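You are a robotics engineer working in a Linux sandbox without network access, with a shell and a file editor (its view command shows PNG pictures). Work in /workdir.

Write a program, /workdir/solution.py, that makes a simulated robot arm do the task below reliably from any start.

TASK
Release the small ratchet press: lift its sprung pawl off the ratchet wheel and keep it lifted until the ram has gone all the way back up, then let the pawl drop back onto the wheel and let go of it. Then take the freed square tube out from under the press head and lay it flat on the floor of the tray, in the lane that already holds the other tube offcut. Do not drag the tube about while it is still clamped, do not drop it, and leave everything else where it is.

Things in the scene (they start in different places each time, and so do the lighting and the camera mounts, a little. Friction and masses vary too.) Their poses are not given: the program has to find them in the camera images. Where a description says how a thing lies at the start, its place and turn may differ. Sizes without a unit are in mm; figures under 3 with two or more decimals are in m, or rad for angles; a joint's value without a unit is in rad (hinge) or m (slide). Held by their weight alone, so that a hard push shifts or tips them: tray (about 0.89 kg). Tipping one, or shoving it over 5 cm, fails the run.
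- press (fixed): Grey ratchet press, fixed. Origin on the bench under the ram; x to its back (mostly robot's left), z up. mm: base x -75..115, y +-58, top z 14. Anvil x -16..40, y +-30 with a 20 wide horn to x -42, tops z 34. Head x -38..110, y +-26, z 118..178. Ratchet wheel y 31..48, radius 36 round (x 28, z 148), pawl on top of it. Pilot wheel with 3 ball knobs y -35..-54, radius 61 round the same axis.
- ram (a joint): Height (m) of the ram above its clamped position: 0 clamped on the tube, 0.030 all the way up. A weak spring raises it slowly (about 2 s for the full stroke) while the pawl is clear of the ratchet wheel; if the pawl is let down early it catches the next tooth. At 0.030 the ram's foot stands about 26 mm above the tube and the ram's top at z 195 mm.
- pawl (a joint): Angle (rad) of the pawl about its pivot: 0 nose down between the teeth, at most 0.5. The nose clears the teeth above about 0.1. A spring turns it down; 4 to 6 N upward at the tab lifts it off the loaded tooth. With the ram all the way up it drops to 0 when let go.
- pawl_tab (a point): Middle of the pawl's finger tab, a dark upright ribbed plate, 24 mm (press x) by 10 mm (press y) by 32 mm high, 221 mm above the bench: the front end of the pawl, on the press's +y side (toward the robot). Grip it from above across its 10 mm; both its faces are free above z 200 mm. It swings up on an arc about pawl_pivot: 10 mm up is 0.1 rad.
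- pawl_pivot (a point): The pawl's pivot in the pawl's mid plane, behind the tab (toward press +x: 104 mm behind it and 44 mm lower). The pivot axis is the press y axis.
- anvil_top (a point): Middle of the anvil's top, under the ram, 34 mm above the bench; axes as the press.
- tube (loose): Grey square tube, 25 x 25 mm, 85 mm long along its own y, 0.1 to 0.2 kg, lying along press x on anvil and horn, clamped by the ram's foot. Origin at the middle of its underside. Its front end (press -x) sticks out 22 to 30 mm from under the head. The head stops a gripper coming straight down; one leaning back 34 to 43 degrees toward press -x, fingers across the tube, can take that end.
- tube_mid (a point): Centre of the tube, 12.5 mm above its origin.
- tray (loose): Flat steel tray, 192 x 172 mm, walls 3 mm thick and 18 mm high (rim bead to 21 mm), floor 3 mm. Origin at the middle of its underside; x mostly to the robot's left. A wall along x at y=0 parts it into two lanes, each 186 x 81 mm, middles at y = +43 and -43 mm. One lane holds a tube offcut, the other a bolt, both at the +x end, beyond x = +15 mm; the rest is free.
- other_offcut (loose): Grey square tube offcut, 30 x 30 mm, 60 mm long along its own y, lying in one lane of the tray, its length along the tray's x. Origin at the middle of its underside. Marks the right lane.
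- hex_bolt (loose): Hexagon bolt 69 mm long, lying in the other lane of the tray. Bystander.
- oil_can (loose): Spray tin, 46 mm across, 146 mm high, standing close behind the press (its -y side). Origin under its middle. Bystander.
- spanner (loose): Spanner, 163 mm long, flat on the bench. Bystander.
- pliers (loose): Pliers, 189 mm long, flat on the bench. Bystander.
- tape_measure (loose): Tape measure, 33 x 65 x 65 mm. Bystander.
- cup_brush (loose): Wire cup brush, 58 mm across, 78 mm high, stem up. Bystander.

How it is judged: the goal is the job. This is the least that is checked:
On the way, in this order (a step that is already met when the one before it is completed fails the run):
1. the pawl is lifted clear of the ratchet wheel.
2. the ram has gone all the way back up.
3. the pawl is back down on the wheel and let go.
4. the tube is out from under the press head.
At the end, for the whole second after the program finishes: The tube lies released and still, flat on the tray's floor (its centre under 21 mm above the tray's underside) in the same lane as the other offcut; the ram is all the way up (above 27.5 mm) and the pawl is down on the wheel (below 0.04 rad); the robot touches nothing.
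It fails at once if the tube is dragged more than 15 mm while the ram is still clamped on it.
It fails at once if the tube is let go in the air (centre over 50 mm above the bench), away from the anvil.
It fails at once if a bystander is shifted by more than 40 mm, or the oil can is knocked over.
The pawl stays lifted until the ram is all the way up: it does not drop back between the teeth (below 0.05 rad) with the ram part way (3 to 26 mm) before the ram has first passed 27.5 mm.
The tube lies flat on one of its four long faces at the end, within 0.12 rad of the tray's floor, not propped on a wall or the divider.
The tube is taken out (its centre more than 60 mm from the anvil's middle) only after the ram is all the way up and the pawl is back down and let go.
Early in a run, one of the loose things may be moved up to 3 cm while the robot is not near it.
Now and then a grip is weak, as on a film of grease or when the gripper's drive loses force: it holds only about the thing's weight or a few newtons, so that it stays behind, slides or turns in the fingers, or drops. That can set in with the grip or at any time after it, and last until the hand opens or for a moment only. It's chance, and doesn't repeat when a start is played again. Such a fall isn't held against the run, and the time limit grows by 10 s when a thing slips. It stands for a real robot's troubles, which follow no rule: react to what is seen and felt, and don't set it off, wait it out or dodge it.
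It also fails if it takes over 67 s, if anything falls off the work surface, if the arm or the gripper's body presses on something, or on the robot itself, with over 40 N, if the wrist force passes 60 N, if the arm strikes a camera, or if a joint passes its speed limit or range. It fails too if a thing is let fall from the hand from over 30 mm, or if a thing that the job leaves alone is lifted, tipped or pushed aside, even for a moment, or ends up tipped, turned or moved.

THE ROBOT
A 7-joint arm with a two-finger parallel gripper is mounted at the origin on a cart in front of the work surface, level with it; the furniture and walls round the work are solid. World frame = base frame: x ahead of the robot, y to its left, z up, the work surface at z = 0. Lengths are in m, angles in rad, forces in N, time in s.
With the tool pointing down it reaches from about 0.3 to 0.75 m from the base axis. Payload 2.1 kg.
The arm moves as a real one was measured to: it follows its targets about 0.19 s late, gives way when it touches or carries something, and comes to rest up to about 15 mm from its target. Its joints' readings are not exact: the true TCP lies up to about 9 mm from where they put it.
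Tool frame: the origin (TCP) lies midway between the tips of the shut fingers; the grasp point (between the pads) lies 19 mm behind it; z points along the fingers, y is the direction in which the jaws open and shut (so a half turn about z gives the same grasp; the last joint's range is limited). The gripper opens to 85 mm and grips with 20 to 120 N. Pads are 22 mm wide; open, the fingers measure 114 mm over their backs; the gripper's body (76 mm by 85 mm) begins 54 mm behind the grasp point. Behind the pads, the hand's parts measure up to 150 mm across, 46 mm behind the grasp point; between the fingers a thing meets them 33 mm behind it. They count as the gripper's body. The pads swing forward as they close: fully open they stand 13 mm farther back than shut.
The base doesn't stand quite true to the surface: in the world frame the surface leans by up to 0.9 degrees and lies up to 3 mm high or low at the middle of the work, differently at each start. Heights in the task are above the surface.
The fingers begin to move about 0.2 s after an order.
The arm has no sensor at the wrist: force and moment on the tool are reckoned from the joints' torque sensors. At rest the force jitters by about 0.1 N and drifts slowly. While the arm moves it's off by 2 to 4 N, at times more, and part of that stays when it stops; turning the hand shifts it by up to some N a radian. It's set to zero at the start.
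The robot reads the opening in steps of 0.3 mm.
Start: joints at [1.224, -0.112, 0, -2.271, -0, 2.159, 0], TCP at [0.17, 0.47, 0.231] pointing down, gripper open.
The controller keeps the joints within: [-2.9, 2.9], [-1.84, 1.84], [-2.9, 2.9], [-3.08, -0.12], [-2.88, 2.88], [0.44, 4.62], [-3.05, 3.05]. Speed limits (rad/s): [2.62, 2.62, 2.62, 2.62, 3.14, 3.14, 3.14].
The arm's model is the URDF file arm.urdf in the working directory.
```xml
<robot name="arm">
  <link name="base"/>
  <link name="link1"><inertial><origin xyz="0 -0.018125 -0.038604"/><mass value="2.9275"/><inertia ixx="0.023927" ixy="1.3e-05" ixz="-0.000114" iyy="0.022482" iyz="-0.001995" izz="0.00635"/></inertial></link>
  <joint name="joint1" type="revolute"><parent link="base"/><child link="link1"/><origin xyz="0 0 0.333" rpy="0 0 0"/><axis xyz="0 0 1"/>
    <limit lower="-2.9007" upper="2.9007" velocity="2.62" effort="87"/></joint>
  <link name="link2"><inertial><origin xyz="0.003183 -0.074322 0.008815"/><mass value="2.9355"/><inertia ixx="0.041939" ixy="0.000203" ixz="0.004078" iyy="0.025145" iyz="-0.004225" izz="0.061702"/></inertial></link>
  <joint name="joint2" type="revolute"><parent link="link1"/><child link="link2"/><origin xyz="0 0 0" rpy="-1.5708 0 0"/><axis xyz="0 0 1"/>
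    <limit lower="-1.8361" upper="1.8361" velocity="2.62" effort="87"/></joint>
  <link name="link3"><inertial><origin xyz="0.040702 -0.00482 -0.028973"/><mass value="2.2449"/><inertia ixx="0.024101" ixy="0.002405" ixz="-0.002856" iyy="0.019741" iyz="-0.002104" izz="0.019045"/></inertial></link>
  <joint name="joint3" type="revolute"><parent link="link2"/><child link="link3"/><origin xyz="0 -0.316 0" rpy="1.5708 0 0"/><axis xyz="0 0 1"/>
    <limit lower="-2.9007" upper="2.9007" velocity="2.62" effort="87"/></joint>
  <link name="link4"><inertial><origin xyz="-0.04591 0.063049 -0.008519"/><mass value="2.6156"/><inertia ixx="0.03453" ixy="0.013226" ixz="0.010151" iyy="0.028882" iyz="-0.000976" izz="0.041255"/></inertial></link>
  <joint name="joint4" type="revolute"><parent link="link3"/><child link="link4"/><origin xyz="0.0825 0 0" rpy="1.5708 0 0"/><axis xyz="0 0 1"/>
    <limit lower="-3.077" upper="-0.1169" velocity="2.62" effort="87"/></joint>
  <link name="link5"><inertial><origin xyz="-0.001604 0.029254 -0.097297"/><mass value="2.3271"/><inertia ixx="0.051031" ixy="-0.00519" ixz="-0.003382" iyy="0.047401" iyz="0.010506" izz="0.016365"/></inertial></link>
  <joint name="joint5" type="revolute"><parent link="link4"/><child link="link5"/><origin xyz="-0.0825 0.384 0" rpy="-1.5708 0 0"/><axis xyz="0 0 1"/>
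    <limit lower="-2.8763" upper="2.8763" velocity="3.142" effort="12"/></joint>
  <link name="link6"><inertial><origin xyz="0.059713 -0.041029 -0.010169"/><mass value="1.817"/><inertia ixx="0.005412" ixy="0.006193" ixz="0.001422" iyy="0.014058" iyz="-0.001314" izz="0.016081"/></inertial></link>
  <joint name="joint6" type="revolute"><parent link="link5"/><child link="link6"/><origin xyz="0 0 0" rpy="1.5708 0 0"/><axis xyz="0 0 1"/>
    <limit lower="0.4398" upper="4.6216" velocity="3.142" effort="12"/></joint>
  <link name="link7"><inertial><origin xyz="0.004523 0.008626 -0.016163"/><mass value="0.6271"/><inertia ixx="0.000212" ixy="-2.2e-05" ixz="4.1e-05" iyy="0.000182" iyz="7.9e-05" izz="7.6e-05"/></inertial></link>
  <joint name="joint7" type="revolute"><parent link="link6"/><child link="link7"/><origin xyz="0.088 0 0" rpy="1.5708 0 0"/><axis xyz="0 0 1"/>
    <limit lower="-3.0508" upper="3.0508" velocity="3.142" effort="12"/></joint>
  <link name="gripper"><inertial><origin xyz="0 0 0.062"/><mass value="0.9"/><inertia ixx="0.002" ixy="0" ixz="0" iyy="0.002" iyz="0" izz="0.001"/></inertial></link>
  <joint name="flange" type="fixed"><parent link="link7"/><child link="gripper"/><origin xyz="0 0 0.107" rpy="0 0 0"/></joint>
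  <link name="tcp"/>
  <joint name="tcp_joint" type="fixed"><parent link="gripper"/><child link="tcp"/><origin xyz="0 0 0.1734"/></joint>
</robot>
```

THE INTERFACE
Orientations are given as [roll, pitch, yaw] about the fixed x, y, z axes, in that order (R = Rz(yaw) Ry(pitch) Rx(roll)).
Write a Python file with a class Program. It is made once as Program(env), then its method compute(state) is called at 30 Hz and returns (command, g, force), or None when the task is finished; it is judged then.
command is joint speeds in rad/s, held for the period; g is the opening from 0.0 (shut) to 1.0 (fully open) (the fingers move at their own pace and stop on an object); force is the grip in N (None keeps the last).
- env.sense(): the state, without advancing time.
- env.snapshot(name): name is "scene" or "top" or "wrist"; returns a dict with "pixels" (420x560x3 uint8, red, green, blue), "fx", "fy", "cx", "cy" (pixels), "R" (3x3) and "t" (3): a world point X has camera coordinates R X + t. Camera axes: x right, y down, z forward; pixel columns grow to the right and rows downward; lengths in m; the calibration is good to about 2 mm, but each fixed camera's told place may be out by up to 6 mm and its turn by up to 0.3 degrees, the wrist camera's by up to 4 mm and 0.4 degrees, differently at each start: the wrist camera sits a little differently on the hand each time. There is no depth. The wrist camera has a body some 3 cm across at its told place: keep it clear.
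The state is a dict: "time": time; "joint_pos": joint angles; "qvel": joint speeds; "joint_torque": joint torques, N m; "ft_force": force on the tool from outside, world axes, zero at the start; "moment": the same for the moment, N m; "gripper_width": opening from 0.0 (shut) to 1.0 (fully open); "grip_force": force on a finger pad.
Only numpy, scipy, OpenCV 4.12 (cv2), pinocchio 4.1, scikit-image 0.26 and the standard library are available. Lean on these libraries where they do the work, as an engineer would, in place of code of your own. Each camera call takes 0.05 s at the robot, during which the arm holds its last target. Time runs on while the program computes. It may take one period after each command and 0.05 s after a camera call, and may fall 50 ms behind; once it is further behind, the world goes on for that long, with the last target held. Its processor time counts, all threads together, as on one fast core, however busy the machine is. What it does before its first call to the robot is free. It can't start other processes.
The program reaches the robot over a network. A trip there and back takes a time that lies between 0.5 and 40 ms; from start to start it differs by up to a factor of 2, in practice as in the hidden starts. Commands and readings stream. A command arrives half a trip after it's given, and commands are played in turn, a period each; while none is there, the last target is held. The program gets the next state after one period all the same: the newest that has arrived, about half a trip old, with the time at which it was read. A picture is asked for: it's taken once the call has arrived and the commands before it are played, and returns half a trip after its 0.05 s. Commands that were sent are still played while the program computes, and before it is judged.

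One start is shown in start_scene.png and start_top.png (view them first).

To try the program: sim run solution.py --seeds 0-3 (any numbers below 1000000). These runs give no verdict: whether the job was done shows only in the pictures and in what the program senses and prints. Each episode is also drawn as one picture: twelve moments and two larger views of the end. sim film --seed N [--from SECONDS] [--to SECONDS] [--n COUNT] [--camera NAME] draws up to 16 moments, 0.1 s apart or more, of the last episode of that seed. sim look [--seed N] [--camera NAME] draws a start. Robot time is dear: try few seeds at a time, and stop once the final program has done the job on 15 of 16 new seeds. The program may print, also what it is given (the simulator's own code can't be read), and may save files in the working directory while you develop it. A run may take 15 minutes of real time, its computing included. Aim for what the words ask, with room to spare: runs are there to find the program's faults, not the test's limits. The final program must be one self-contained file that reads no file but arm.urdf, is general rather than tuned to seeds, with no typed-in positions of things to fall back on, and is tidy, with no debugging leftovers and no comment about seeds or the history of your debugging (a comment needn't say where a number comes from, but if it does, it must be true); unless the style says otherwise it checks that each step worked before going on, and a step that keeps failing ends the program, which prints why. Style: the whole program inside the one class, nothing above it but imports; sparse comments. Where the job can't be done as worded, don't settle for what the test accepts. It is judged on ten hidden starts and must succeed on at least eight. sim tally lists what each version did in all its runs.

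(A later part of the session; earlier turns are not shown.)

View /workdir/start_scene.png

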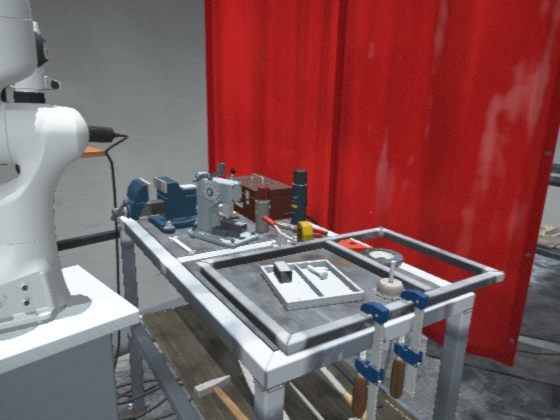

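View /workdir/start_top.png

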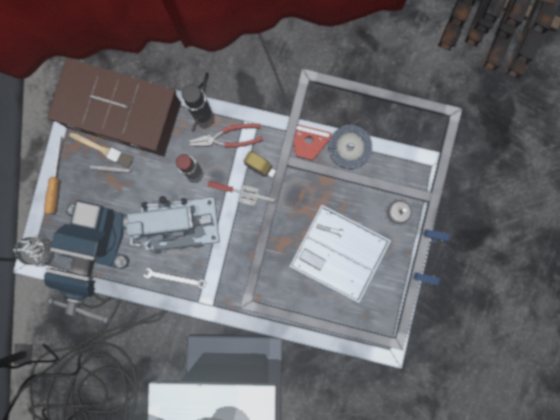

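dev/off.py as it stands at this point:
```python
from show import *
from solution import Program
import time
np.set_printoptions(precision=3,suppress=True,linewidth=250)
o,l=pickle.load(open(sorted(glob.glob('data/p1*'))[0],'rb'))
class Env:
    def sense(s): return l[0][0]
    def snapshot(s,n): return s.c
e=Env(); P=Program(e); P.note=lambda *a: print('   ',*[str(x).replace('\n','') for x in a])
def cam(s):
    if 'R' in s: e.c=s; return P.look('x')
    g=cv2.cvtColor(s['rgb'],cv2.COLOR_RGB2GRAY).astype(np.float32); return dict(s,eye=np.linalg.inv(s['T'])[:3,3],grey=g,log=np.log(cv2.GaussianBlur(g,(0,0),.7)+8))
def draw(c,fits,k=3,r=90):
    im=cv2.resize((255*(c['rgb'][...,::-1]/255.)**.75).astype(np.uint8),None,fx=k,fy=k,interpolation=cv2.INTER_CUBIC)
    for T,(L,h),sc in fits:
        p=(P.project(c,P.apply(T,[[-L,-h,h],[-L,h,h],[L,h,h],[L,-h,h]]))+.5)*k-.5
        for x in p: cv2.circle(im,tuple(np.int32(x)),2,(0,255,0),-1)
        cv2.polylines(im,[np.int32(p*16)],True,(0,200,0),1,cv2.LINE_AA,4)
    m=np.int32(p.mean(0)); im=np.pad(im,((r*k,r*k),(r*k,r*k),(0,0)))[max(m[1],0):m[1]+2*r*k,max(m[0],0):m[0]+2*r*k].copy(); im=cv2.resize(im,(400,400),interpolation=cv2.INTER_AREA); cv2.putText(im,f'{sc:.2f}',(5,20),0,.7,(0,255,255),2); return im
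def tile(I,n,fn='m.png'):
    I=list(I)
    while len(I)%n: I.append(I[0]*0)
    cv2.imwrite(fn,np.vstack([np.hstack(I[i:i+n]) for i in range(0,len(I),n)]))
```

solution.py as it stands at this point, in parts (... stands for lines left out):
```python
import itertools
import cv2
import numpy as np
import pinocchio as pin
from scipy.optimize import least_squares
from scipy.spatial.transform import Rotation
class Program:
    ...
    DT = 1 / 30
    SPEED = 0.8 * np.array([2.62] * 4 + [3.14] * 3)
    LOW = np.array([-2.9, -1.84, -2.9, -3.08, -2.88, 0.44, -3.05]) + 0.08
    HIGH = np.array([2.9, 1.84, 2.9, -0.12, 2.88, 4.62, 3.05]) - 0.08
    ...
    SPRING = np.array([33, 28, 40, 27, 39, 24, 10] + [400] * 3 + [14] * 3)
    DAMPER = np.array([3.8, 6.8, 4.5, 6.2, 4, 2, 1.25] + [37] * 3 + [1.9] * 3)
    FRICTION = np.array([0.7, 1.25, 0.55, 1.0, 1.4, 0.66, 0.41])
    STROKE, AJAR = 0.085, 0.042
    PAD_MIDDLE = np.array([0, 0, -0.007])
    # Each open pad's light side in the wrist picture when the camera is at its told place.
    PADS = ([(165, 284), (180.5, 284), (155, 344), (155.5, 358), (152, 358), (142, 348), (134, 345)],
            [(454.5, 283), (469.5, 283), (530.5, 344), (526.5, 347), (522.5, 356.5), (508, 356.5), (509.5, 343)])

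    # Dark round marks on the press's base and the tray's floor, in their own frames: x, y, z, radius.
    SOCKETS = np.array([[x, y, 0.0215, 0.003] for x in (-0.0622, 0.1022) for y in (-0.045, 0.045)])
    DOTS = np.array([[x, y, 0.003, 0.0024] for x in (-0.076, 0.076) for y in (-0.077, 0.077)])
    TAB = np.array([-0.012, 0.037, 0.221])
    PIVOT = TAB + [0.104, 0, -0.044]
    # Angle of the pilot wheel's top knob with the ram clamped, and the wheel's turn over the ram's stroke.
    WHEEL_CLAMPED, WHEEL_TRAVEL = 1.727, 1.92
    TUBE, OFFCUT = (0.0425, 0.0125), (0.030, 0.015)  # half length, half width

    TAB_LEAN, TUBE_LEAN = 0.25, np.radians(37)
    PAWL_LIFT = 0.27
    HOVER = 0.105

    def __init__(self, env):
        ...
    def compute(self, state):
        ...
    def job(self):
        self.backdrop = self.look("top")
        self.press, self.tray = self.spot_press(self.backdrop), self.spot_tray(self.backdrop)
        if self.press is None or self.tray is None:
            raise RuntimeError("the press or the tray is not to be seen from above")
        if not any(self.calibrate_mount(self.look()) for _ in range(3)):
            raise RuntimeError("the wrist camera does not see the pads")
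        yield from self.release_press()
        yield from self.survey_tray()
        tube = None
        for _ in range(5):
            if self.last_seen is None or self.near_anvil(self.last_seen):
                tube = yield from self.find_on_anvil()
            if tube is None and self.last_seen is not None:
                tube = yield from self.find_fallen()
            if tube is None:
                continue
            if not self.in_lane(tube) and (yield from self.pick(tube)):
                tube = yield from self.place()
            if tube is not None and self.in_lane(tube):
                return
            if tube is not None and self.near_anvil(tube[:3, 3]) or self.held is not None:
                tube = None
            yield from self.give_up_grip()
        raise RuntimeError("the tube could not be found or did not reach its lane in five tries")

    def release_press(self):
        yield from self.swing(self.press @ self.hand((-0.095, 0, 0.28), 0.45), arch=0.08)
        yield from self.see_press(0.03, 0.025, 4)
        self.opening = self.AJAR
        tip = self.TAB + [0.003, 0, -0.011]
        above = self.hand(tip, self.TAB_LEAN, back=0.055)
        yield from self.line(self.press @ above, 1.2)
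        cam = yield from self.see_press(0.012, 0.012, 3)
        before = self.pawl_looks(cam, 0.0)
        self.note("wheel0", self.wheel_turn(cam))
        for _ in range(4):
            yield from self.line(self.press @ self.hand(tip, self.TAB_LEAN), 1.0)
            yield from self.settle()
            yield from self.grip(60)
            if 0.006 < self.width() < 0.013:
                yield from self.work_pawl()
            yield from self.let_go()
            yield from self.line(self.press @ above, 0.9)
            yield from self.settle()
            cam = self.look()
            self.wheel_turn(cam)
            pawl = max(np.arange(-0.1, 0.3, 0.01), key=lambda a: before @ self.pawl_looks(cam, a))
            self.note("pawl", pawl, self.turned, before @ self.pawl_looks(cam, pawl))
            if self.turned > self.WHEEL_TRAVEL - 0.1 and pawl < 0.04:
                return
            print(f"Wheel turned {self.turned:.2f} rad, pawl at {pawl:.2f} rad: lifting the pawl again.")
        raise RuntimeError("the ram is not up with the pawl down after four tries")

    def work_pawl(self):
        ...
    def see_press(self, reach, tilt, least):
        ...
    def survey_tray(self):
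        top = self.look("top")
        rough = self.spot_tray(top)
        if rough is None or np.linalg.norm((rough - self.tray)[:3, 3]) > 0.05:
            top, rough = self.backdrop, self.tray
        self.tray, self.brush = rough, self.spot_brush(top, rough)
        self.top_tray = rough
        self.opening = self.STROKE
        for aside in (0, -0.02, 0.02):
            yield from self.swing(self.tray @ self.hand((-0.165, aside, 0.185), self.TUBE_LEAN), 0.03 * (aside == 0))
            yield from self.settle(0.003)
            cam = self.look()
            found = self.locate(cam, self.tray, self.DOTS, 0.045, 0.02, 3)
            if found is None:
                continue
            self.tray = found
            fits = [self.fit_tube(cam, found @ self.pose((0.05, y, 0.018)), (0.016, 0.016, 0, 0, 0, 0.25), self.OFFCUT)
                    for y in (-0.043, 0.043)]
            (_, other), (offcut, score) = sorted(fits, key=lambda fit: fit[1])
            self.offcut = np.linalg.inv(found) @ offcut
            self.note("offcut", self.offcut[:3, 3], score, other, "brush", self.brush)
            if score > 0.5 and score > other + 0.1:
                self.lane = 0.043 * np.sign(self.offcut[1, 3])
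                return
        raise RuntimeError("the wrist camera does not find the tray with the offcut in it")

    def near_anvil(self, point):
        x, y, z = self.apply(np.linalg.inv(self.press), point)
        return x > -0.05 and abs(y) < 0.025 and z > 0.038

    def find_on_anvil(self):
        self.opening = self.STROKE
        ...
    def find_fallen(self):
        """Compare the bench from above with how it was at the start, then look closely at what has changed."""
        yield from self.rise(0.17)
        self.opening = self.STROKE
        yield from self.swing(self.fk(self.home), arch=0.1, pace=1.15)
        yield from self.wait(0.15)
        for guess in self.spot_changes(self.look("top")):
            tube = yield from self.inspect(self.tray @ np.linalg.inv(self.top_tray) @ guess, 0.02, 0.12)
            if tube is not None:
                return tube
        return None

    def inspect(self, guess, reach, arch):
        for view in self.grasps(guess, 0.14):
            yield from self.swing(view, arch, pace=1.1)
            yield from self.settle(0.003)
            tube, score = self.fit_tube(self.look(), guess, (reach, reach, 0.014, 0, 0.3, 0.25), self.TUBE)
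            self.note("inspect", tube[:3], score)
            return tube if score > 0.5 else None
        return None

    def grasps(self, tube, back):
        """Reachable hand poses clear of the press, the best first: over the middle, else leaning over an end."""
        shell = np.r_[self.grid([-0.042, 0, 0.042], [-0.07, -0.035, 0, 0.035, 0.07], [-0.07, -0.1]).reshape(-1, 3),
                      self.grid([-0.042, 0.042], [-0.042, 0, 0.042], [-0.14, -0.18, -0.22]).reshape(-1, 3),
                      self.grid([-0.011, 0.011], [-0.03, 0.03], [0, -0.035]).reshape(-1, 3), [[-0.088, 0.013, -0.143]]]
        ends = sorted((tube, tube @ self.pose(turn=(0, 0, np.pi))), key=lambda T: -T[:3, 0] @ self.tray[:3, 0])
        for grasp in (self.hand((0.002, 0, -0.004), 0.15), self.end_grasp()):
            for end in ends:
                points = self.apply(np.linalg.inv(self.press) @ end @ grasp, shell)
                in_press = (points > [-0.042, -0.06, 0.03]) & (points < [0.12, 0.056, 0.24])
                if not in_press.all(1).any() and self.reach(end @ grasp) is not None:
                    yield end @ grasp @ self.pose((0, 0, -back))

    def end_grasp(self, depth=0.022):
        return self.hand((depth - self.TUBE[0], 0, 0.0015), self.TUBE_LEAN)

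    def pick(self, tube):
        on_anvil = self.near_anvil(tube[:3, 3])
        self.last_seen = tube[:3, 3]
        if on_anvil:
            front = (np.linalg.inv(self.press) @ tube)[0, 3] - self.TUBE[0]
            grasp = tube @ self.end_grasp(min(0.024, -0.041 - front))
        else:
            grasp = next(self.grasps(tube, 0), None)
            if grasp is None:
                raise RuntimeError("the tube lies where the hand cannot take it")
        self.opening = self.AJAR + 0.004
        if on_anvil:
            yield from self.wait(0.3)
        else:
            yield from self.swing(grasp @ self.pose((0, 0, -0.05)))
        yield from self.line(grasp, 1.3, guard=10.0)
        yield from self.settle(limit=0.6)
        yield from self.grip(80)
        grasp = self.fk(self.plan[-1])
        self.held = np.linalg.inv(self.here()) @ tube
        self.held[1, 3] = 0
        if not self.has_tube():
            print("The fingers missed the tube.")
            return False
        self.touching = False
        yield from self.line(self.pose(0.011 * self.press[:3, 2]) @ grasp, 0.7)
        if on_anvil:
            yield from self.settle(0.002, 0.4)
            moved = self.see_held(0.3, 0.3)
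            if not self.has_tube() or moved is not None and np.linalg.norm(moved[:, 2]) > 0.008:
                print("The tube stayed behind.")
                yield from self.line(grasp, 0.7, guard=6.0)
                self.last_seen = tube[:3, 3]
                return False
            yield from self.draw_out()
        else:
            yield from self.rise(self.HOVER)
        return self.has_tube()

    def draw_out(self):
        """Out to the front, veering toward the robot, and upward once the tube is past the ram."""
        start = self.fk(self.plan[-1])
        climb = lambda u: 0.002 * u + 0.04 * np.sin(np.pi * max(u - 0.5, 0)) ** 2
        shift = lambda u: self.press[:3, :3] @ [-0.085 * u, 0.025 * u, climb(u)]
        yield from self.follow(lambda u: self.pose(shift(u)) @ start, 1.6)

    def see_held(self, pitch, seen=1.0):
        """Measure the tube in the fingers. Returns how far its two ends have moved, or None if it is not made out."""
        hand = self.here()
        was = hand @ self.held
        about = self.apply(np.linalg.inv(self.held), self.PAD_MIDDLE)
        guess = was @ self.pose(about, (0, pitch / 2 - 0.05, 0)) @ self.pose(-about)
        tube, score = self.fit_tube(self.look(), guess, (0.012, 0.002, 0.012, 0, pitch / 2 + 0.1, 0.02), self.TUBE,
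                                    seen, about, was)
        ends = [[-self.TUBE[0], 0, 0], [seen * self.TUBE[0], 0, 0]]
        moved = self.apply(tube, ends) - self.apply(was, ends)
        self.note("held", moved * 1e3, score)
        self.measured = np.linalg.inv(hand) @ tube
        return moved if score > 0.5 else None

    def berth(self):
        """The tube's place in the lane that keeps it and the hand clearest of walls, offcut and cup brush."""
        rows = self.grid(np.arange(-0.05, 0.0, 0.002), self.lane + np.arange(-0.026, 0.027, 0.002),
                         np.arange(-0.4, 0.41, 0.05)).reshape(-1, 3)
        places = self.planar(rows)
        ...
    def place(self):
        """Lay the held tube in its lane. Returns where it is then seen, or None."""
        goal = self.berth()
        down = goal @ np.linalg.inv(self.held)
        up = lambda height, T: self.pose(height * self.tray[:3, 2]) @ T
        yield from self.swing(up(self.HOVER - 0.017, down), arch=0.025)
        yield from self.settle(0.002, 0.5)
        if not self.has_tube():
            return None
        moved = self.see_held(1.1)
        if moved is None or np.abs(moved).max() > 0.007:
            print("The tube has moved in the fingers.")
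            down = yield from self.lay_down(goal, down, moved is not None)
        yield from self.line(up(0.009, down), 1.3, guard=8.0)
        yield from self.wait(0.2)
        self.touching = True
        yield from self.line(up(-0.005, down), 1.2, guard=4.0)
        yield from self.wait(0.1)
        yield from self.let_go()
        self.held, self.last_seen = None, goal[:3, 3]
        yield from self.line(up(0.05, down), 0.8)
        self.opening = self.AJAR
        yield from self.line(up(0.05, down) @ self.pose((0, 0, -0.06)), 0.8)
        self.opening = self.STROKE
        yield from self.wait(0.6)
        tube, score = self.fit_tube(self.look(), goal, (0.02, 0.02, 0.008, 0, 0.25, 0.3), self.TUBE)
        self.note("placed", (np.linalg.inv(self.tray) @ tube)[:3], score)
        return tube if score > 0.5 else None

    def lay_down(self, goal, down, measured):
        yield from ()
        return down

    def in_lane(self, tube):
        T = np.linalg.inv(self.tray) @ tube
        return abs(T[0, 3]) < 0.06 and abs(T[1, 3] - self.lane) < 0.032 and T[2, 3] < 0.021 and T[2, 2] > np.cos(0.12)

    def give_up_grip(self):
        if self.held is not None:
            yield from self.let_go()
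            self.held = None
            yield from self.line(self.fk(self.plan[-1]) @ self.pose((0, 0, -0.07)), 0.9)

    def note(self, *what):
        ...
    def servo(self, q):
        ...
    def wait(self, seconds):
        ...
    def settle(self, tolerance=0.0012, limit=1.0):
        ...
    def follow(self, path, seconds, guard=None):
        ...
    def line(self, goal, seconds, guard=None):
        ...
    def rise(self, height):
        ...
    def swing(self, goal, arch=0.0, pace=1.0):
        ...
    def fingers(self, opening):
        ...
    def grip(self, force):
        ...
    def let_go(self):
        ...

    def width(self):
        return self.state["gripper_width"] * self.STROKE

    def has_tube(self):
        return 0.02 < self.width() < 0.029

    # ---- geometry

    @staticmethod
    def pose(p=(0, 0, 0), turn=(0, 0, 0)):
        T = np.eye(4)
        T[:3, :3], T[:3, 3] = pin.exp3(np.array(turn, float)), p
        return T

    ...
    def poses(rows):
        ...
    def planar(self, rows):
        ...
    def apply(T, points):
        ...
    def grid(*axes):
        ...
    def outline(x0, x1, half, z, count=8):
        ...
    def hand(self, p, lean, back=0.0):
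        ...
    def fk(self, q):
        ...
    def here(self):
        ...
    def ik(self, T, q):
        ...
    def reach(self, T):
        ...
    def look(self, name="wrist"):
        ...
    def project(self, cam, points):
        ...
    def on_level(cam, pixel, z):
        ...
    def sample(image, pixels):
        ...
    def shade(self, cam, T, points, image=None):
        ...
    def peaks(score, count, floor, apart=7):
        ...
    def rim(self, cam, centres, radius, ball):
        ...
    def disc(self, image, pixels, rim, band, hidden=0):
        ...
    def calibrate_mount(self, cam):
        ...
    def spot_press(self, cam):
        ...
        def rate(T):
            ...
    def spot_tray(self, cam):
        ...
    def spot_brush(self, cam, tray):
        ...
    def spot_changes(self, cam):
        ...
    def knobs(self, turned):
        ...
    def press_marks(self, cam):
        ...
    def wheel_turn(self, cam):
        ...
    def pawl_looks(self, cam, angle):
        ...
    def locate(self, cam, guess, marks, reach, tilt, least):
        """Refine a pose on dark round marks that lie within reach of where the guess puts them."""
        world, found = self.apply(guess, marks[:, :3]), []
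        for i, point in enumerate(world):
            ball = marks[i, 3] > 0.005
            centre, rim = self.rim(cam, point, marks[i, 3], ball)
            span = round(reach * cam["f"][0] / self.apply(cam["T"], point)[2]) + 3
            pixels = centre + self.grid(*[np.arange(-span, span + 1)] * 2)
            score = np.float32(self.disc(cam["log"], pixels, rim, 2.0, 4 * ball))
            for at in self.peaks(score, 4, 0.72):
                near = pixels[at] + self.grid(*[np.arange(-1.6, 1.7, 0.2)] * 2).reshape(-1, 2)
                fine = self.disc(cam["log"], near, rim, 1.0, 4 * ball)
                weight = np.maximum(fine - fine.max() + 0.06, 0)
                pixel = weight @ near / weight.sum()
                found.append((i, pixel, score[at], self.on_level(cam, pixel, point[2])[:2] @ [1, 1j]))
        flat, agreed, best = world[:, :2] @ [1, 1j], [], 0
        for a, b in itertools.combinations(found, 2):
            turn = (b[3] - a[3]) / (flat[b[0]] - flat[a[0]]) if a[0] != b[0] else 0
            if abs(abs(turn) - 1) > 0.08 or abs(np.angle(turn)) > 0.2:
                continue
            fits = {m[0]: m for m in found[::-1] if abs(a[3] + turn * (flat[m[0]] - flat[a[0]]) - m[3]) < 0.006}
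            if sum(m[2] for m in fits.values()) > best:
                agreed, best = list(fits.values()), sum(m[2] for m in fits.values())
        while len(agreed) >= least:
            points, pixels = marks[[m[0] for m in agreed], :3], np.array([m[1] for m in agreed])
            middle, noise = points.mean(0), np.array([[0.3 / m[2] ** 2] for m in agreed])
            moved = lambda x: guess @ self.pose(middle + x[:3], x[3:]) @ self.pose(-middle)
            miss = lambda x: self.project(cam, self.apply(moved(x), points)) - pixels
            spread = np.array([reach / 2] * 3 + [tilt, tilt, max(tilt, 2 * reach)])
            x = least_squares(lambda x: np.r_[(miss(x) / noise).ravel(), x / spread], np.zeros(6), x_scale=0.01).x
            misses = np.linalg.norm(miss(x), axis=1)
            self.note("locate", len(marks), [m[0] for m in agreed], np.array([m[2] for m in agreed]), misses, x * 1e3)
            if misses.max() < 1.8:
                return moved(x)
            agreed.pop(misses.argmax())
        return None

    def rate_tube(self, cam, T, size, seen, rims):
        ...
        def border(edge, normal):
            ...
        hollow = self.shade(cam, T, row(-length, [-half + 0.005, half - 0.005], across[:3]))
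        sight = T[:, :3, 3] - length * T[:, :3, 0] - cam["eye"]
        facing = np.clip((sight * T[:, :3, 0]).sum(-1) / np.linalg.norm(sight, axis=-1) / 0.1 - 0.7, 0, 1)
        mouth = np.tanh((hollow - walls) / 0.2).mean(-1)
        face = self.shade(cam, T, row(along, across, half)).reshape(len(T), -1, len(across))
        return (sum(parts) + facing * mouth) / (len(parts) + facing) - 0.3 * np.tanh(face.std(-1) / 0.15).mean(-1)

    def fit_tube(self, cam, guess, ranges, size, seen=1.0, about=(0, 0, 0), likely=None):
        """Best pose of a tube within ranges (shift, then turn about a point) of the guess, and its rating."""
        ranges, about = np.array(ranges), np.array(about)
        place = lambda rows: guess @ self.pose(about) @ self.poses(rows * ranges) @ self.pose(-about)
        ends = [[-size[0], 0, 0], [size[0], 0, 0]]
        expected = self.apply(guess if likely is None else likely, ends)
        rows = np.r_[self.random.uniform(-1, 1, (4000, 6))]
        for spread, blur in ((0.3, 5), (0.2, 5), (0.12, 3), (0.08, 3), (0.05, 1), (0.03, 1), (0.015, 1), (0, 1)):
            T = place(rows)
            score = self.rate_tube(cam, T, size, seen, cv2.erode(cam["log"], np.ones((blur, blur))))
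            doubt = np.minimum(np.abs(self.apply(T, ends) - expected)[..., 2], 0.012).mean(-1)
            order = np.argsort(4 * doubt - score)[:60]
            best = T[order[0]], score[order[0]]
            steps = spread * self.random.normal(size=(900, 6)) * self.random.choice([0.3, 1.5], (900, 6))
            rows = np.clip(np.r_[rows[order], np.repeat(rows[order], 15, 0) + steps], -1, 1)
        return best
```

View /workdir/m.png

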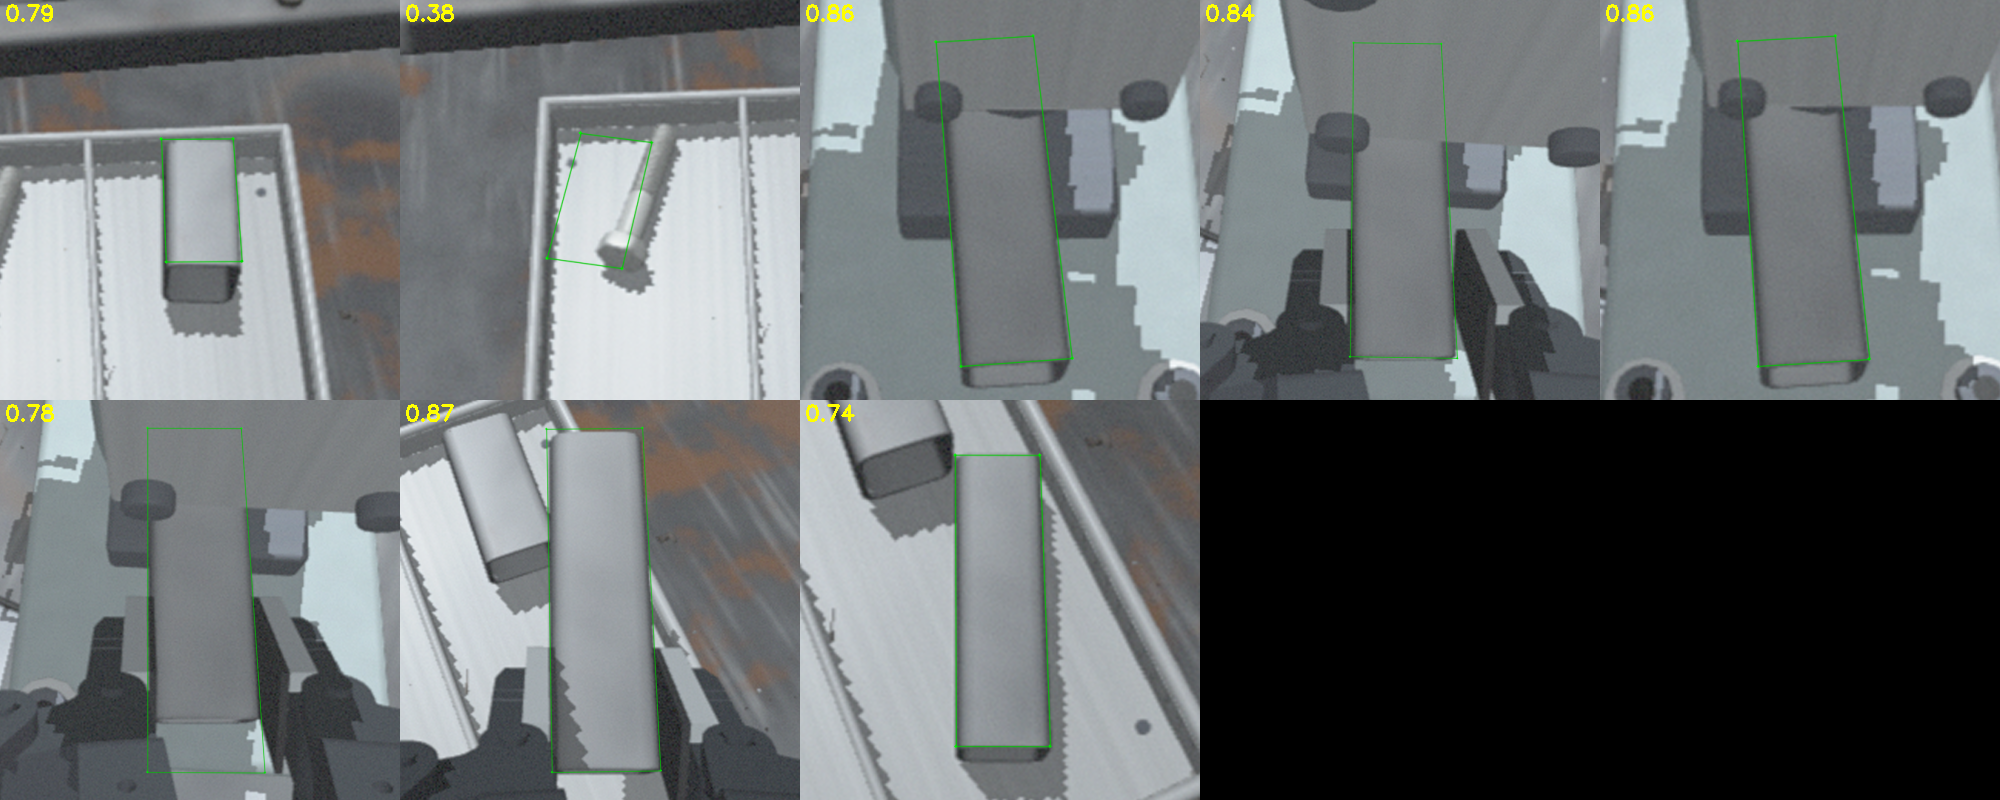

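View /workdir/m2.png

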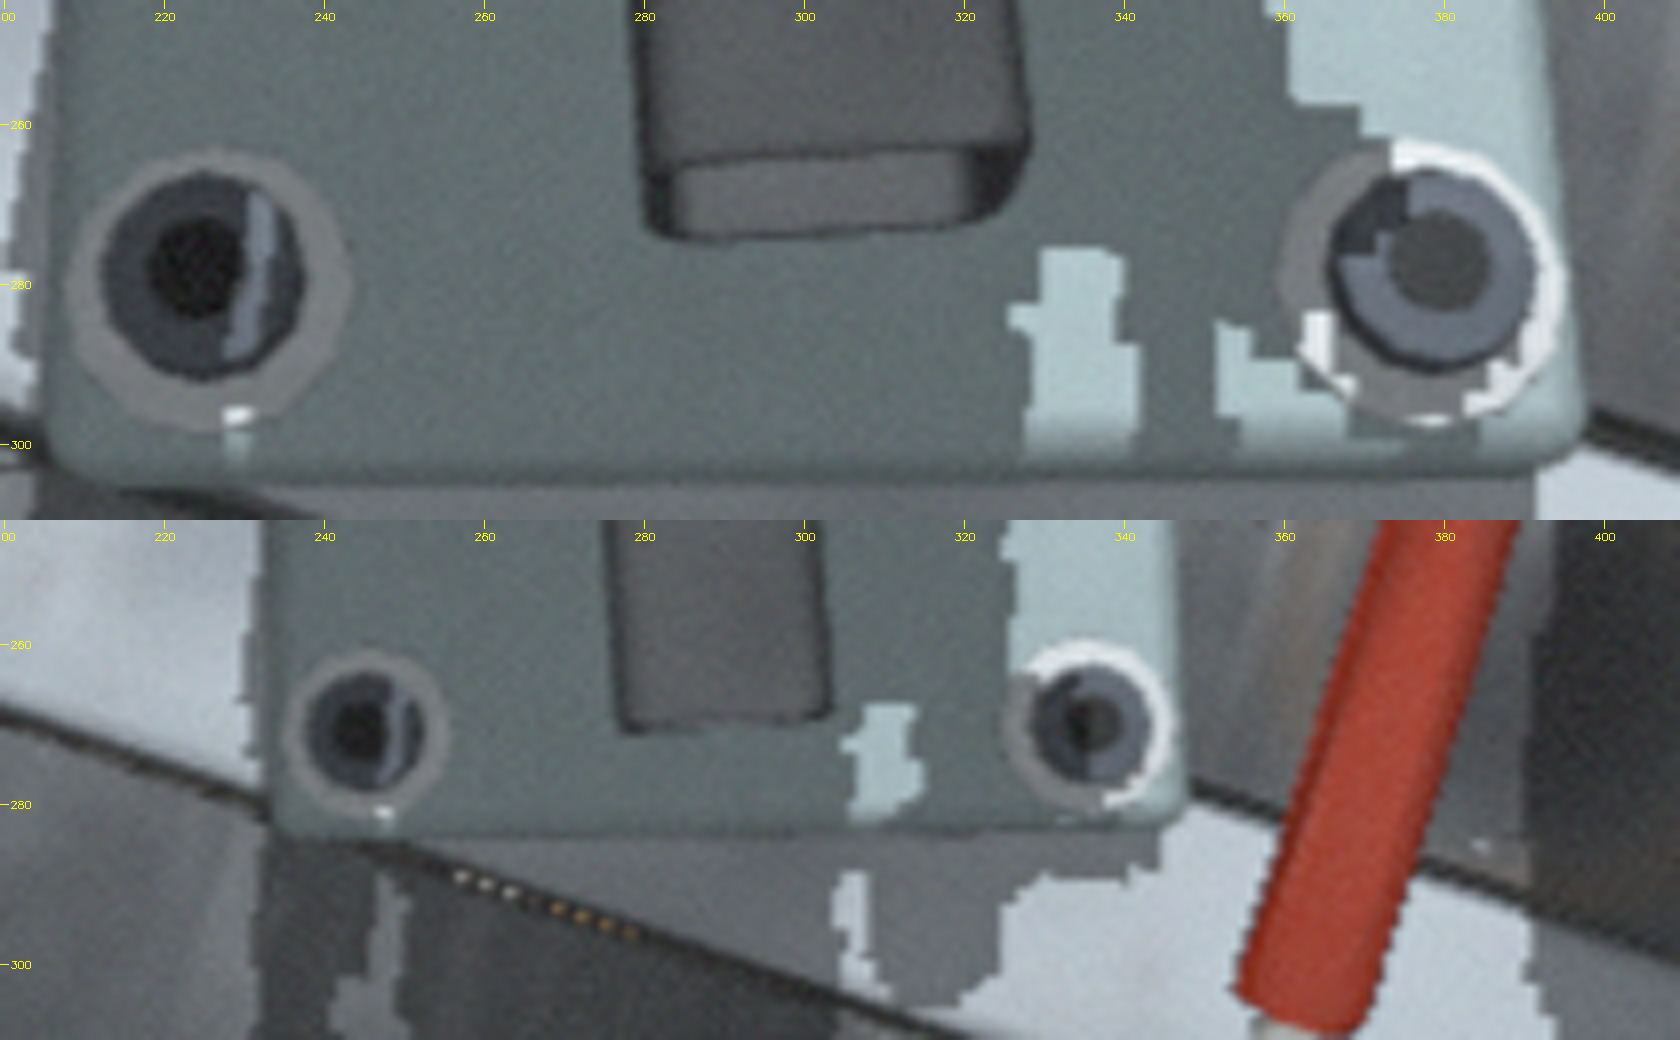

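```bash
cd /workdir; python3 - <<'E'
s=open('solution.py').read()
def rep(a,b):
    global s
    assert s.count(a)==1,(s.count(a),a)
    s=s.replace(a,b)
def between(a,b,new):
    global s
    i=s.index(a); j=s.index(b,i); s=s[:i]+new+s[j:]
between("        tube = None\n        for _ in range(5):","    def release_press",'''        tube = None
        for _ in range(5):
            if tube is None:
                tube = yield from self.find_tube()
            if not self.in_lane(tube):
                tube = (yield from self.place()) if (yield from self.pick(tube)) else None
                yield from self.back_off()
            if tube is not None and self.in_lane(tube):
                return
        raise RuntimeError("the tube is not in its lane after five tries")

''')
rep("if 0.006 < self.width() < 0.013:","if 0.006 < self.width() < 0.013 and self.firm():")
rep("1.727, 1.92","1.727, 1.915")
between("        self.tray, self.brush = rough","    def near_anvil",'''        self.tray, self.top_tray, self.brush = rough, rough, self.spot_brush(top, rough)
        self.opening = self.STROKE
        for aside in (0, -0.03, 0.03):
            yield from self.swing(self.tray @ self.hand((-0.165, aside, 0.185), self.TUBE_LEAN), 0.03 * (aside == 0))
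            yield from self.settle(0.003)
            cam = self.look()
            if not self.see_tray(cam, 0.045):
                continue
            fits = [self.fit_offcut(cam, lane, 0.016 + abs(aside) / 2) for lane in (-0.043, 0.043)]
            (_, other), (self.offcut, score) = sorted(fits, key=lambda fit: fit[1])
            self.note("offcut", self.offcut[:3, 3], score, other, "brush", self.brush)
            if score > 0.5 and score > other + 0.1:
                self.lane = 0.043 * np.sign(self.offcut[1, 3])
                return
        raise RuntimeError("the wrist camera does not find the tray with the offcut in it")

    def see_tray(self, cam, reach):
        found = self.locate(cam, self.tray, self.DOTS, reach, 0.02, 3)
        if found is not None:
            self.tray = found
        return found is not None

    def fit_offcut(self, cam, lane, reach):
        guess = self.tray @ self.pose((0.05, lane, 0.018))
        offcut, score = self.fit_tube(cam, guess, (reach, reach, 0, 0, 0, 0.25), self.OFFCUT)
        return np.linalg.inv(self.tray) @ offcut, score

    def find_tube(self):
        for _ in range(2):
            tube = None
            if self.last_seen is None or self.near_anvil(self.last_seen):
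                tube = yield from self.find_on_anvil()
            if tube is None and self.last_seen is not None:
                tube = yield from self.find_fallen()
            if tube is not None:
                return tube
        raise RuntimeError("the tube is not to be found")

''')
rep("return x > -0.05 and abs(y) < 0.025 and z > 0.038","return x > -0.065 and abs(y) < 0.025 and z > 0.038")
between("    def inspect","    def grasps",'''    def inspect(self, guess):
        for _, grasp in self.grasps(guess):
            view = grasp @ self.pose((0, 0, -0.14))
            if self.reach(view) is None:
                continue
            yield from self.swing(view, 0.12 * (self.here()[1, 3] > self.press[1, 3]), pace=1.1)
            yield from self.settle(0.003)
            cam = self.look()
            if self.see_tray(cam, 0.02):
                offcut, score = self.fit_offcut(cam, self.lane, 0.02)
                self.offcut = offcut if score > 0.6 else self.offcut
            tube, score = self.fit_tube(cam, guess, (0.02, 0.02, 0.016, 0, 0.35, 0.25), self.TUBE)
            self.note("inspect", tube[:3], score)
            return tube if score > 0.5 else None
        return None

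''')
rep("@ guess, 0.02, 0.12)","@ guess)")
rep('''    def grasps(self, tube, back):
        """Reachable hand poses clear of the press, the best first: over the middle, else leaning over an end."""''','''    def grasps(self, tube):
        """Tube frames with reachable hand poses clear of the press: over the middle first, then over an end."""''')
rep("yield end @ grasp @ self.pose((0, 0, -back))","yield end, end @ grasp")
between("    def pick","    def berth",'''    def pick(self, tube):
        on_anvil = self.near_anvil(tube[:3, 3])
        self.last_seen = tube[:3, 3]
        self.opening = self.AJAR + 0.004
        if on_anvil:
            front = (np.linalg.inv(self.press) @ tube)[0, 3] - self.TUBE[0]
            grasp = tube @ self.end_grasp(min(0.024, -0.041 - front))
            yield from self.wait(0.3)
        else:
            tube, grasp = next(self.grasps(tube), (None, None))
            if grasp is None:
                raise RuntimeError("the tube lies where the hand cannot take it")
            yield from self.swing(grasp @ self.pose((0, 0, -0.05)))
            yield from self.wait(0.2)
        yield from self.line(grasp, 1.3, guard=10.0)
        yield from self.settle(limit=0.6)
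        yield from self.grip(80)
        self.held = np.linalg.inv(self.here()) @ tube
        self.held[1, 3] = 0
        if not (self.has_tube() and self.firm()):
            print("No firm grip on the tube.")
            return False
        self.touching = False
        if on_anvil:
            return (yield from self.draw_out())
        yield from self.rise(self.HOVER)
        return self.has_tube()

    def draw_out(self):
        """Lift the tube and ease it out, checking that it comes along while the anvil can still take it back."""
        start, lying = self.fk(self.plan[-1]), self.last_seen
        at = lambda *shift: self.pose(self.press[:3, :3] @ shift) @ start
        for out, seen in ((0.008, 0.3), (0.038, 1.0)):
            yield from self.line(at(-out, 0, 0.012), 0.75)
            yield from self.settle(0.002, 0.3)
            held, moved = self.see_held(0.35, seen)
            if not (self.has_tube() and self.firm()) or held is not None and moved > 0.006:
                print("The tube does not come along.")
                if self.has_tube():
                    yield from self.line(at(0, 0, 0.001), 0.9, guard=6.0)
                    yield from self.wait(0.2)
                self.last_seen = lying
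                return False
        # Upward and toward the robot, away from the things on the bench.
        yield from self.follow(lambda u: at(-0.038 - 0.045 * u, 0.02 * u, 0.012 + 0.045 * u ** 1.3), 1.0)
        return True

    def see_held(self, pitch, seen=1.0):
        """The tube's pose in the hand (None if it is not made out), and how far that is from where it was taken."""
        hand = self.here()
        pads = self.apply(np.linalg.inv(self.held), self.PAD_MIDDLE)
        tube, score = self.fit_tube(self.look(), hand @ self.held, (0.014, 0.003, 0.014, 0, pitch, 0.03), self.TUBE, seen,
                                    about=pads, least_pitch=-0.05, doubt=(8, 0, 10, 0, 0.05, 0))
        held = np.linalg.inv(hand) @ tube
        shift = self.apply(np.linalg.inv(self.held) @ held, [[-self.TUBE[0], 0, 0], [seen * self.TUBE[0], 0, 0]])
        shift -= [[-self.TUBE[0], 0, 0], [seen * self.TUBE[0], 0, 0]]
        self.note("held", shift * 1e3, score)
        return held if score > 0.55 else None, np.abs(shift).max()

''')
between("        moved = self.see_held(1.1)","        yield from self.wait(0.1)",'''        held, moved = self.see_held(1.15) if np.linalg.inv(self.held)[0, 3] < -0.01 else (self.held, 0)
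        if held is None or moved > 0.007:
            print("The tube has turned or slid in the fingers.")
            down = yield from self.lay_down(goal, down, held)
        else:
            yield from self.line(up(0.009, down), 1.3, guard=8.0)
            yield from self.wait(0.2)
        self.touching = True
        yield from self.line(up(-0.005, down), 1.2, guard=4.0)
        self.note("touch", (np.linalg.inv(goal) @ self.here() @ self.held)[:3, 3] * 1e3)
''')
between("    def lay_down","    def in_lane",'''    def lay_down(self, goal, down, held):
        """Set the drooping end on the floor and lower the other round it, the tube turning in a light grip.

        A tube that the camera does not make out hangs from the fingers: leaning the hand further takes it off upright.
        Returns the hand's pose with the tube flat.
        """
        length, half = self.TUBE
        pads = self.apply(np.linalg.inv(self.held if held is None else held), self.PAD_MIDDLE) * [1, 0, 1]
        hand = np.linalg.inv(goal) @ down
        if held is None:
            droop, lean, room = 1.25, 0.35, 0.045
        else:
            droop = max(np.arctan2(-(hand @ held)[2, 0], (hand @ held)[0, 0]), 0.01)
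            lean, room = 0.0, 2 * half * np.sin(droop)
        hand[:3, 3] = 0
        foot = np.array([length, 0, -half])

        def arc(u):
            angle = droop * (1 - u)
            back = room * min(1, angle / min(droop, 0.6)) ** 2
            at = self.apply(self.pose(foot - [back, 0, 0], (0, angle, 0)), pads - foot)
            return goal @ self.pose(at, (0, -lean * (1 - u) ** 2, 0)) @ hand @ self.pose(-self.PAD_MIDDLE)

        above = arc(0)
        above[2, 3] = max(self.here()[2, 3], above[2, 3] + 0.02)
        yield from self.line(above, 1.0)
        yield from self.line(arc(0), 1.3, guard=4.0)
        self.force = 20
        yield from self.wait(0.3)
        yield from self.follow(lambda u: arc(0.97 * u), 1.0 + 1.6 * droop, guard=25.0)
        yield from self.wait(0.2)
        return arc(1)

''')
rep("    def give_up_grip(self):\n","    def back_off(self):\n")
rep('''            yield from self.let_go()
            self.held = None
            yield from self.line(self.fk''','''            self.held = None
            yield from self.let_go()
            yield from self.line(self.fk''')
rep('''    # ---- geometry
''','''    def firm(self):
        return self.state["grip_force"] > 0.5 * self.force

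    # ---- geometry
''')
between("    def fit_tube","        return best\n",'''    def fit_tube(self, cam, guess, ranges, size, seen=1.0, about=(0, 0, 0), least_pitch=-1.0, doubt=(0, 0, 4, 0, 0.15, 0)):
        """Best pose of a tube within ranges (shift, then turn about a point) of the guess, and its rating.

        Straying from the guess costs rating at the rates in doubt.
        """
        high, about = np.array(ranges), np.array(about)
        low = np.maximum(-high, [-1, -1, -1, -1, least_pitch, -1])
        rows = np.r_[self.random.uniform(low, high, (4000, 6)), self.random.normal(0, high / 10, (300, 6))]
        for spread, blur in ((0.3, 5), (0.2, 5), (0.12, 3), (0.08, 3), (0.05, 1), (0.03, 1), (0.015, 1), (0, 1)):
            rows = np.clip(rows, low, high)
            T = guess @ self.pose(about) @ self.poses(rows) @ self.pose(-about)
            score = self.rate_tube(cam, T, size, seen, cv2.erode(cam["log"], np.ones((blur, blur))))
            order = np.argsort(np.abs(rows) @ doubt - score)[:60]
            best = T[order[0]], score[order[0]]
            steps = spread * self.random.normal(0, high, (900, 6)) * self.random.choice([0.2, 1.5], (900, 6))
            rows = np.r_[rows[order], np.repeat(rows[order], 15, 0) + steps]
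''')
rep("[x, y, 0.0215, 0.003]","[x, y, 0.0215, 0.0034]")
rep('''            span = round(reach''','''            if marks[i, 3] == self.SOCKETS[0, 3]:
                head, round_head = self.rim(cam, point - [0, 0, 0.002], 0.0072, False)
                rim = np.r_[rim, head + round_head - centre]
            span = round(reach''')
rep("rim, 2.0, 4 * ball)","rim, 2.0, len(rim) // 4)")
rep("rim, 1.0, 4 * ball)","rim, 1.0, len(rim) // 4)")
rep('''            ball = marks[i, 3] > 0.005
            centre, rim = self.rim(cam, point, marks[i, 3], ball)''','''            centre, rim = self.rim(cam, point, marks[i, 3], ball=marks[i, 3] > 0.005)''')
rep("self.peaks(score, 4, 0.72)","self.peaks(score, 4, 0.78)")
open('solution.py','w').write(s)
E
cat > dev/t5.py <<'E'
from off import *
S,L=load(-1)
for i in (2,3,15,16,18,19):
    P.press=S[i+1]['press']; P.turned=0 if i<5 else 1.915; c=cam(S[i]); t=time.time(); P.locate(c,P.press@P.pose((.003,.002,.002)),P.press_marks(c),.03 if i==2 else .012,.012,2); print(time.time()-t)
c=cam(S[14]); P.locate(c,S[14]['tray'],P.DOTS,.045,.02,3)
for i,p,seen in ((17,.35,.3),(20,.35,.3),(21,1.15,1)):
    P.held=S[i]['held']; P.here=lambda:S[i]['H']; P.look=lambda:cam(S[i])
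    for k in range(3): P.see_held(p,seen)
S,L=load(0)
for i in (2,3,23,24):
    P.press=S[i+1]['press'] if i<20 else S[i]['press']; P.turned=0 if i<5 else 1.915; c=cam(S[i]); P.locate(c,P.press@P.pose((.003,.002,.002)),P.press_marks(c),.03 if i==2 else .012,.012,2)
E
OMP_NUM_THREADS=1 python3 dev/t5.py
```

```text
    locate 7 [6, 5, 4, 1, 0] [0.992 0.999 0.998 0.952 0.943] [0.034 0.053 0.019 0.066 0.077] [-2.961 -2.136 -2.28  -1.292  0.267  0.882]
0.1318657398223877
    locate 6 [5, 3, 2, 1] [0.784 0.998 0.85  0.939] [0.385 0.048 0.353 0.141] [-3.098 -2.173 -3.021  2.243 -0.836  3.842]
0.02745676040649414
    locate 6 [5, 1, 0] [0.998 0.968 0.797] [0.039 0.062 0.171] [-3.116 -2.135 -1.993 -4.274  4.636 -3.008]
0.027524948120117188
    locate 6 [5, 1, 0] [0.997 0.96  0.864] [0.047 0.073 0.175] [-3.12  -2.078 -1.746 -6.351 -2.279 -1.821]
0.06274938583374023
    locate 6 [5, 1, 0] [0.999 0.962 0.798] [0.034 0.054 0.146] [-3.14  -2.161 -1.978 -4.386  4.248 -2.27 ]
0.038048505783081055
    locate 6 [5, 1, 0] [0.997 0.962 0.867] [0.061 0.099 0.231] [-3.379 -1.994 -1.356 -7.715 -3.49  -1.586]
0.06870889663696289
    locate 4 [3, 2, 1] [0.961 0.968 0.988] [0.824 0.551 0.46 ] [-35.063   4.403  12.693 -34.163 -30.599 -22.083]
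    held [[-1.024  0.334  0.051] [-1.032 -0.536 -0.167]] 0.7585125813881556
    held [[-0.97   0.315 -0.233] [-0.978 -0.572 -0.01 ]] 0.7588840909302235
    held [[-1.02   0.349 -0.427] [-1.031 -0.69  -0.718]] 0.7659085765480995
    held [[ 1.1   -0.795 -2.958] [ 1.074 -1.114 -4.642]] 0.7489744946360588
    held [[ 1.086 -0.754 -3.081] [ 1.058 -1.248 -4.785]] 0.7494599943359693
    held [[ 0.999 -0.627 -2.39 ] [ 0.955 -1.143 -4.539]] 0.740765215048416
    held [[ 1.867 -1.321 -0.722] [ 1.756 -0.432  3.526]] 0.8344958424568176
    held [[ 1.825 -1.363 -0.554] [ 1.713 -0.339  3.694]] 0.8357348665595055
    held [[ 0.971 -0.809  0.358] [ 0.863 -0.249  4.606]] 0.8377248495817184
    locate 7 [6, 5, 4, 1, 0] [0.948 0.965 0.965 0.866 0.93 ] [0.06  0.086 0.026 0.028 0.097] [-2.662 -1.981 -4.565 11.136  3.158 22.283]
    locate 6 [3, 2, 1] [0.932 0.848 0.944] [0.044 0.189 0.121] [-3.105 -2.389 -5.717 12.264 -0.647  3.395]
    locate 6 [5, 1, 0] [0.964 0.954 0.929] [0.031 0.099 0.148] [-3.757  4.383 -9.821  2.898  0.845  0.265]
    locate 5 [4, 1, 0] [0.919 0.933 0.927] [0.046 0.101 0.146] [-1.922  3.926 -8.973  4.276  1.104  2.411]
```

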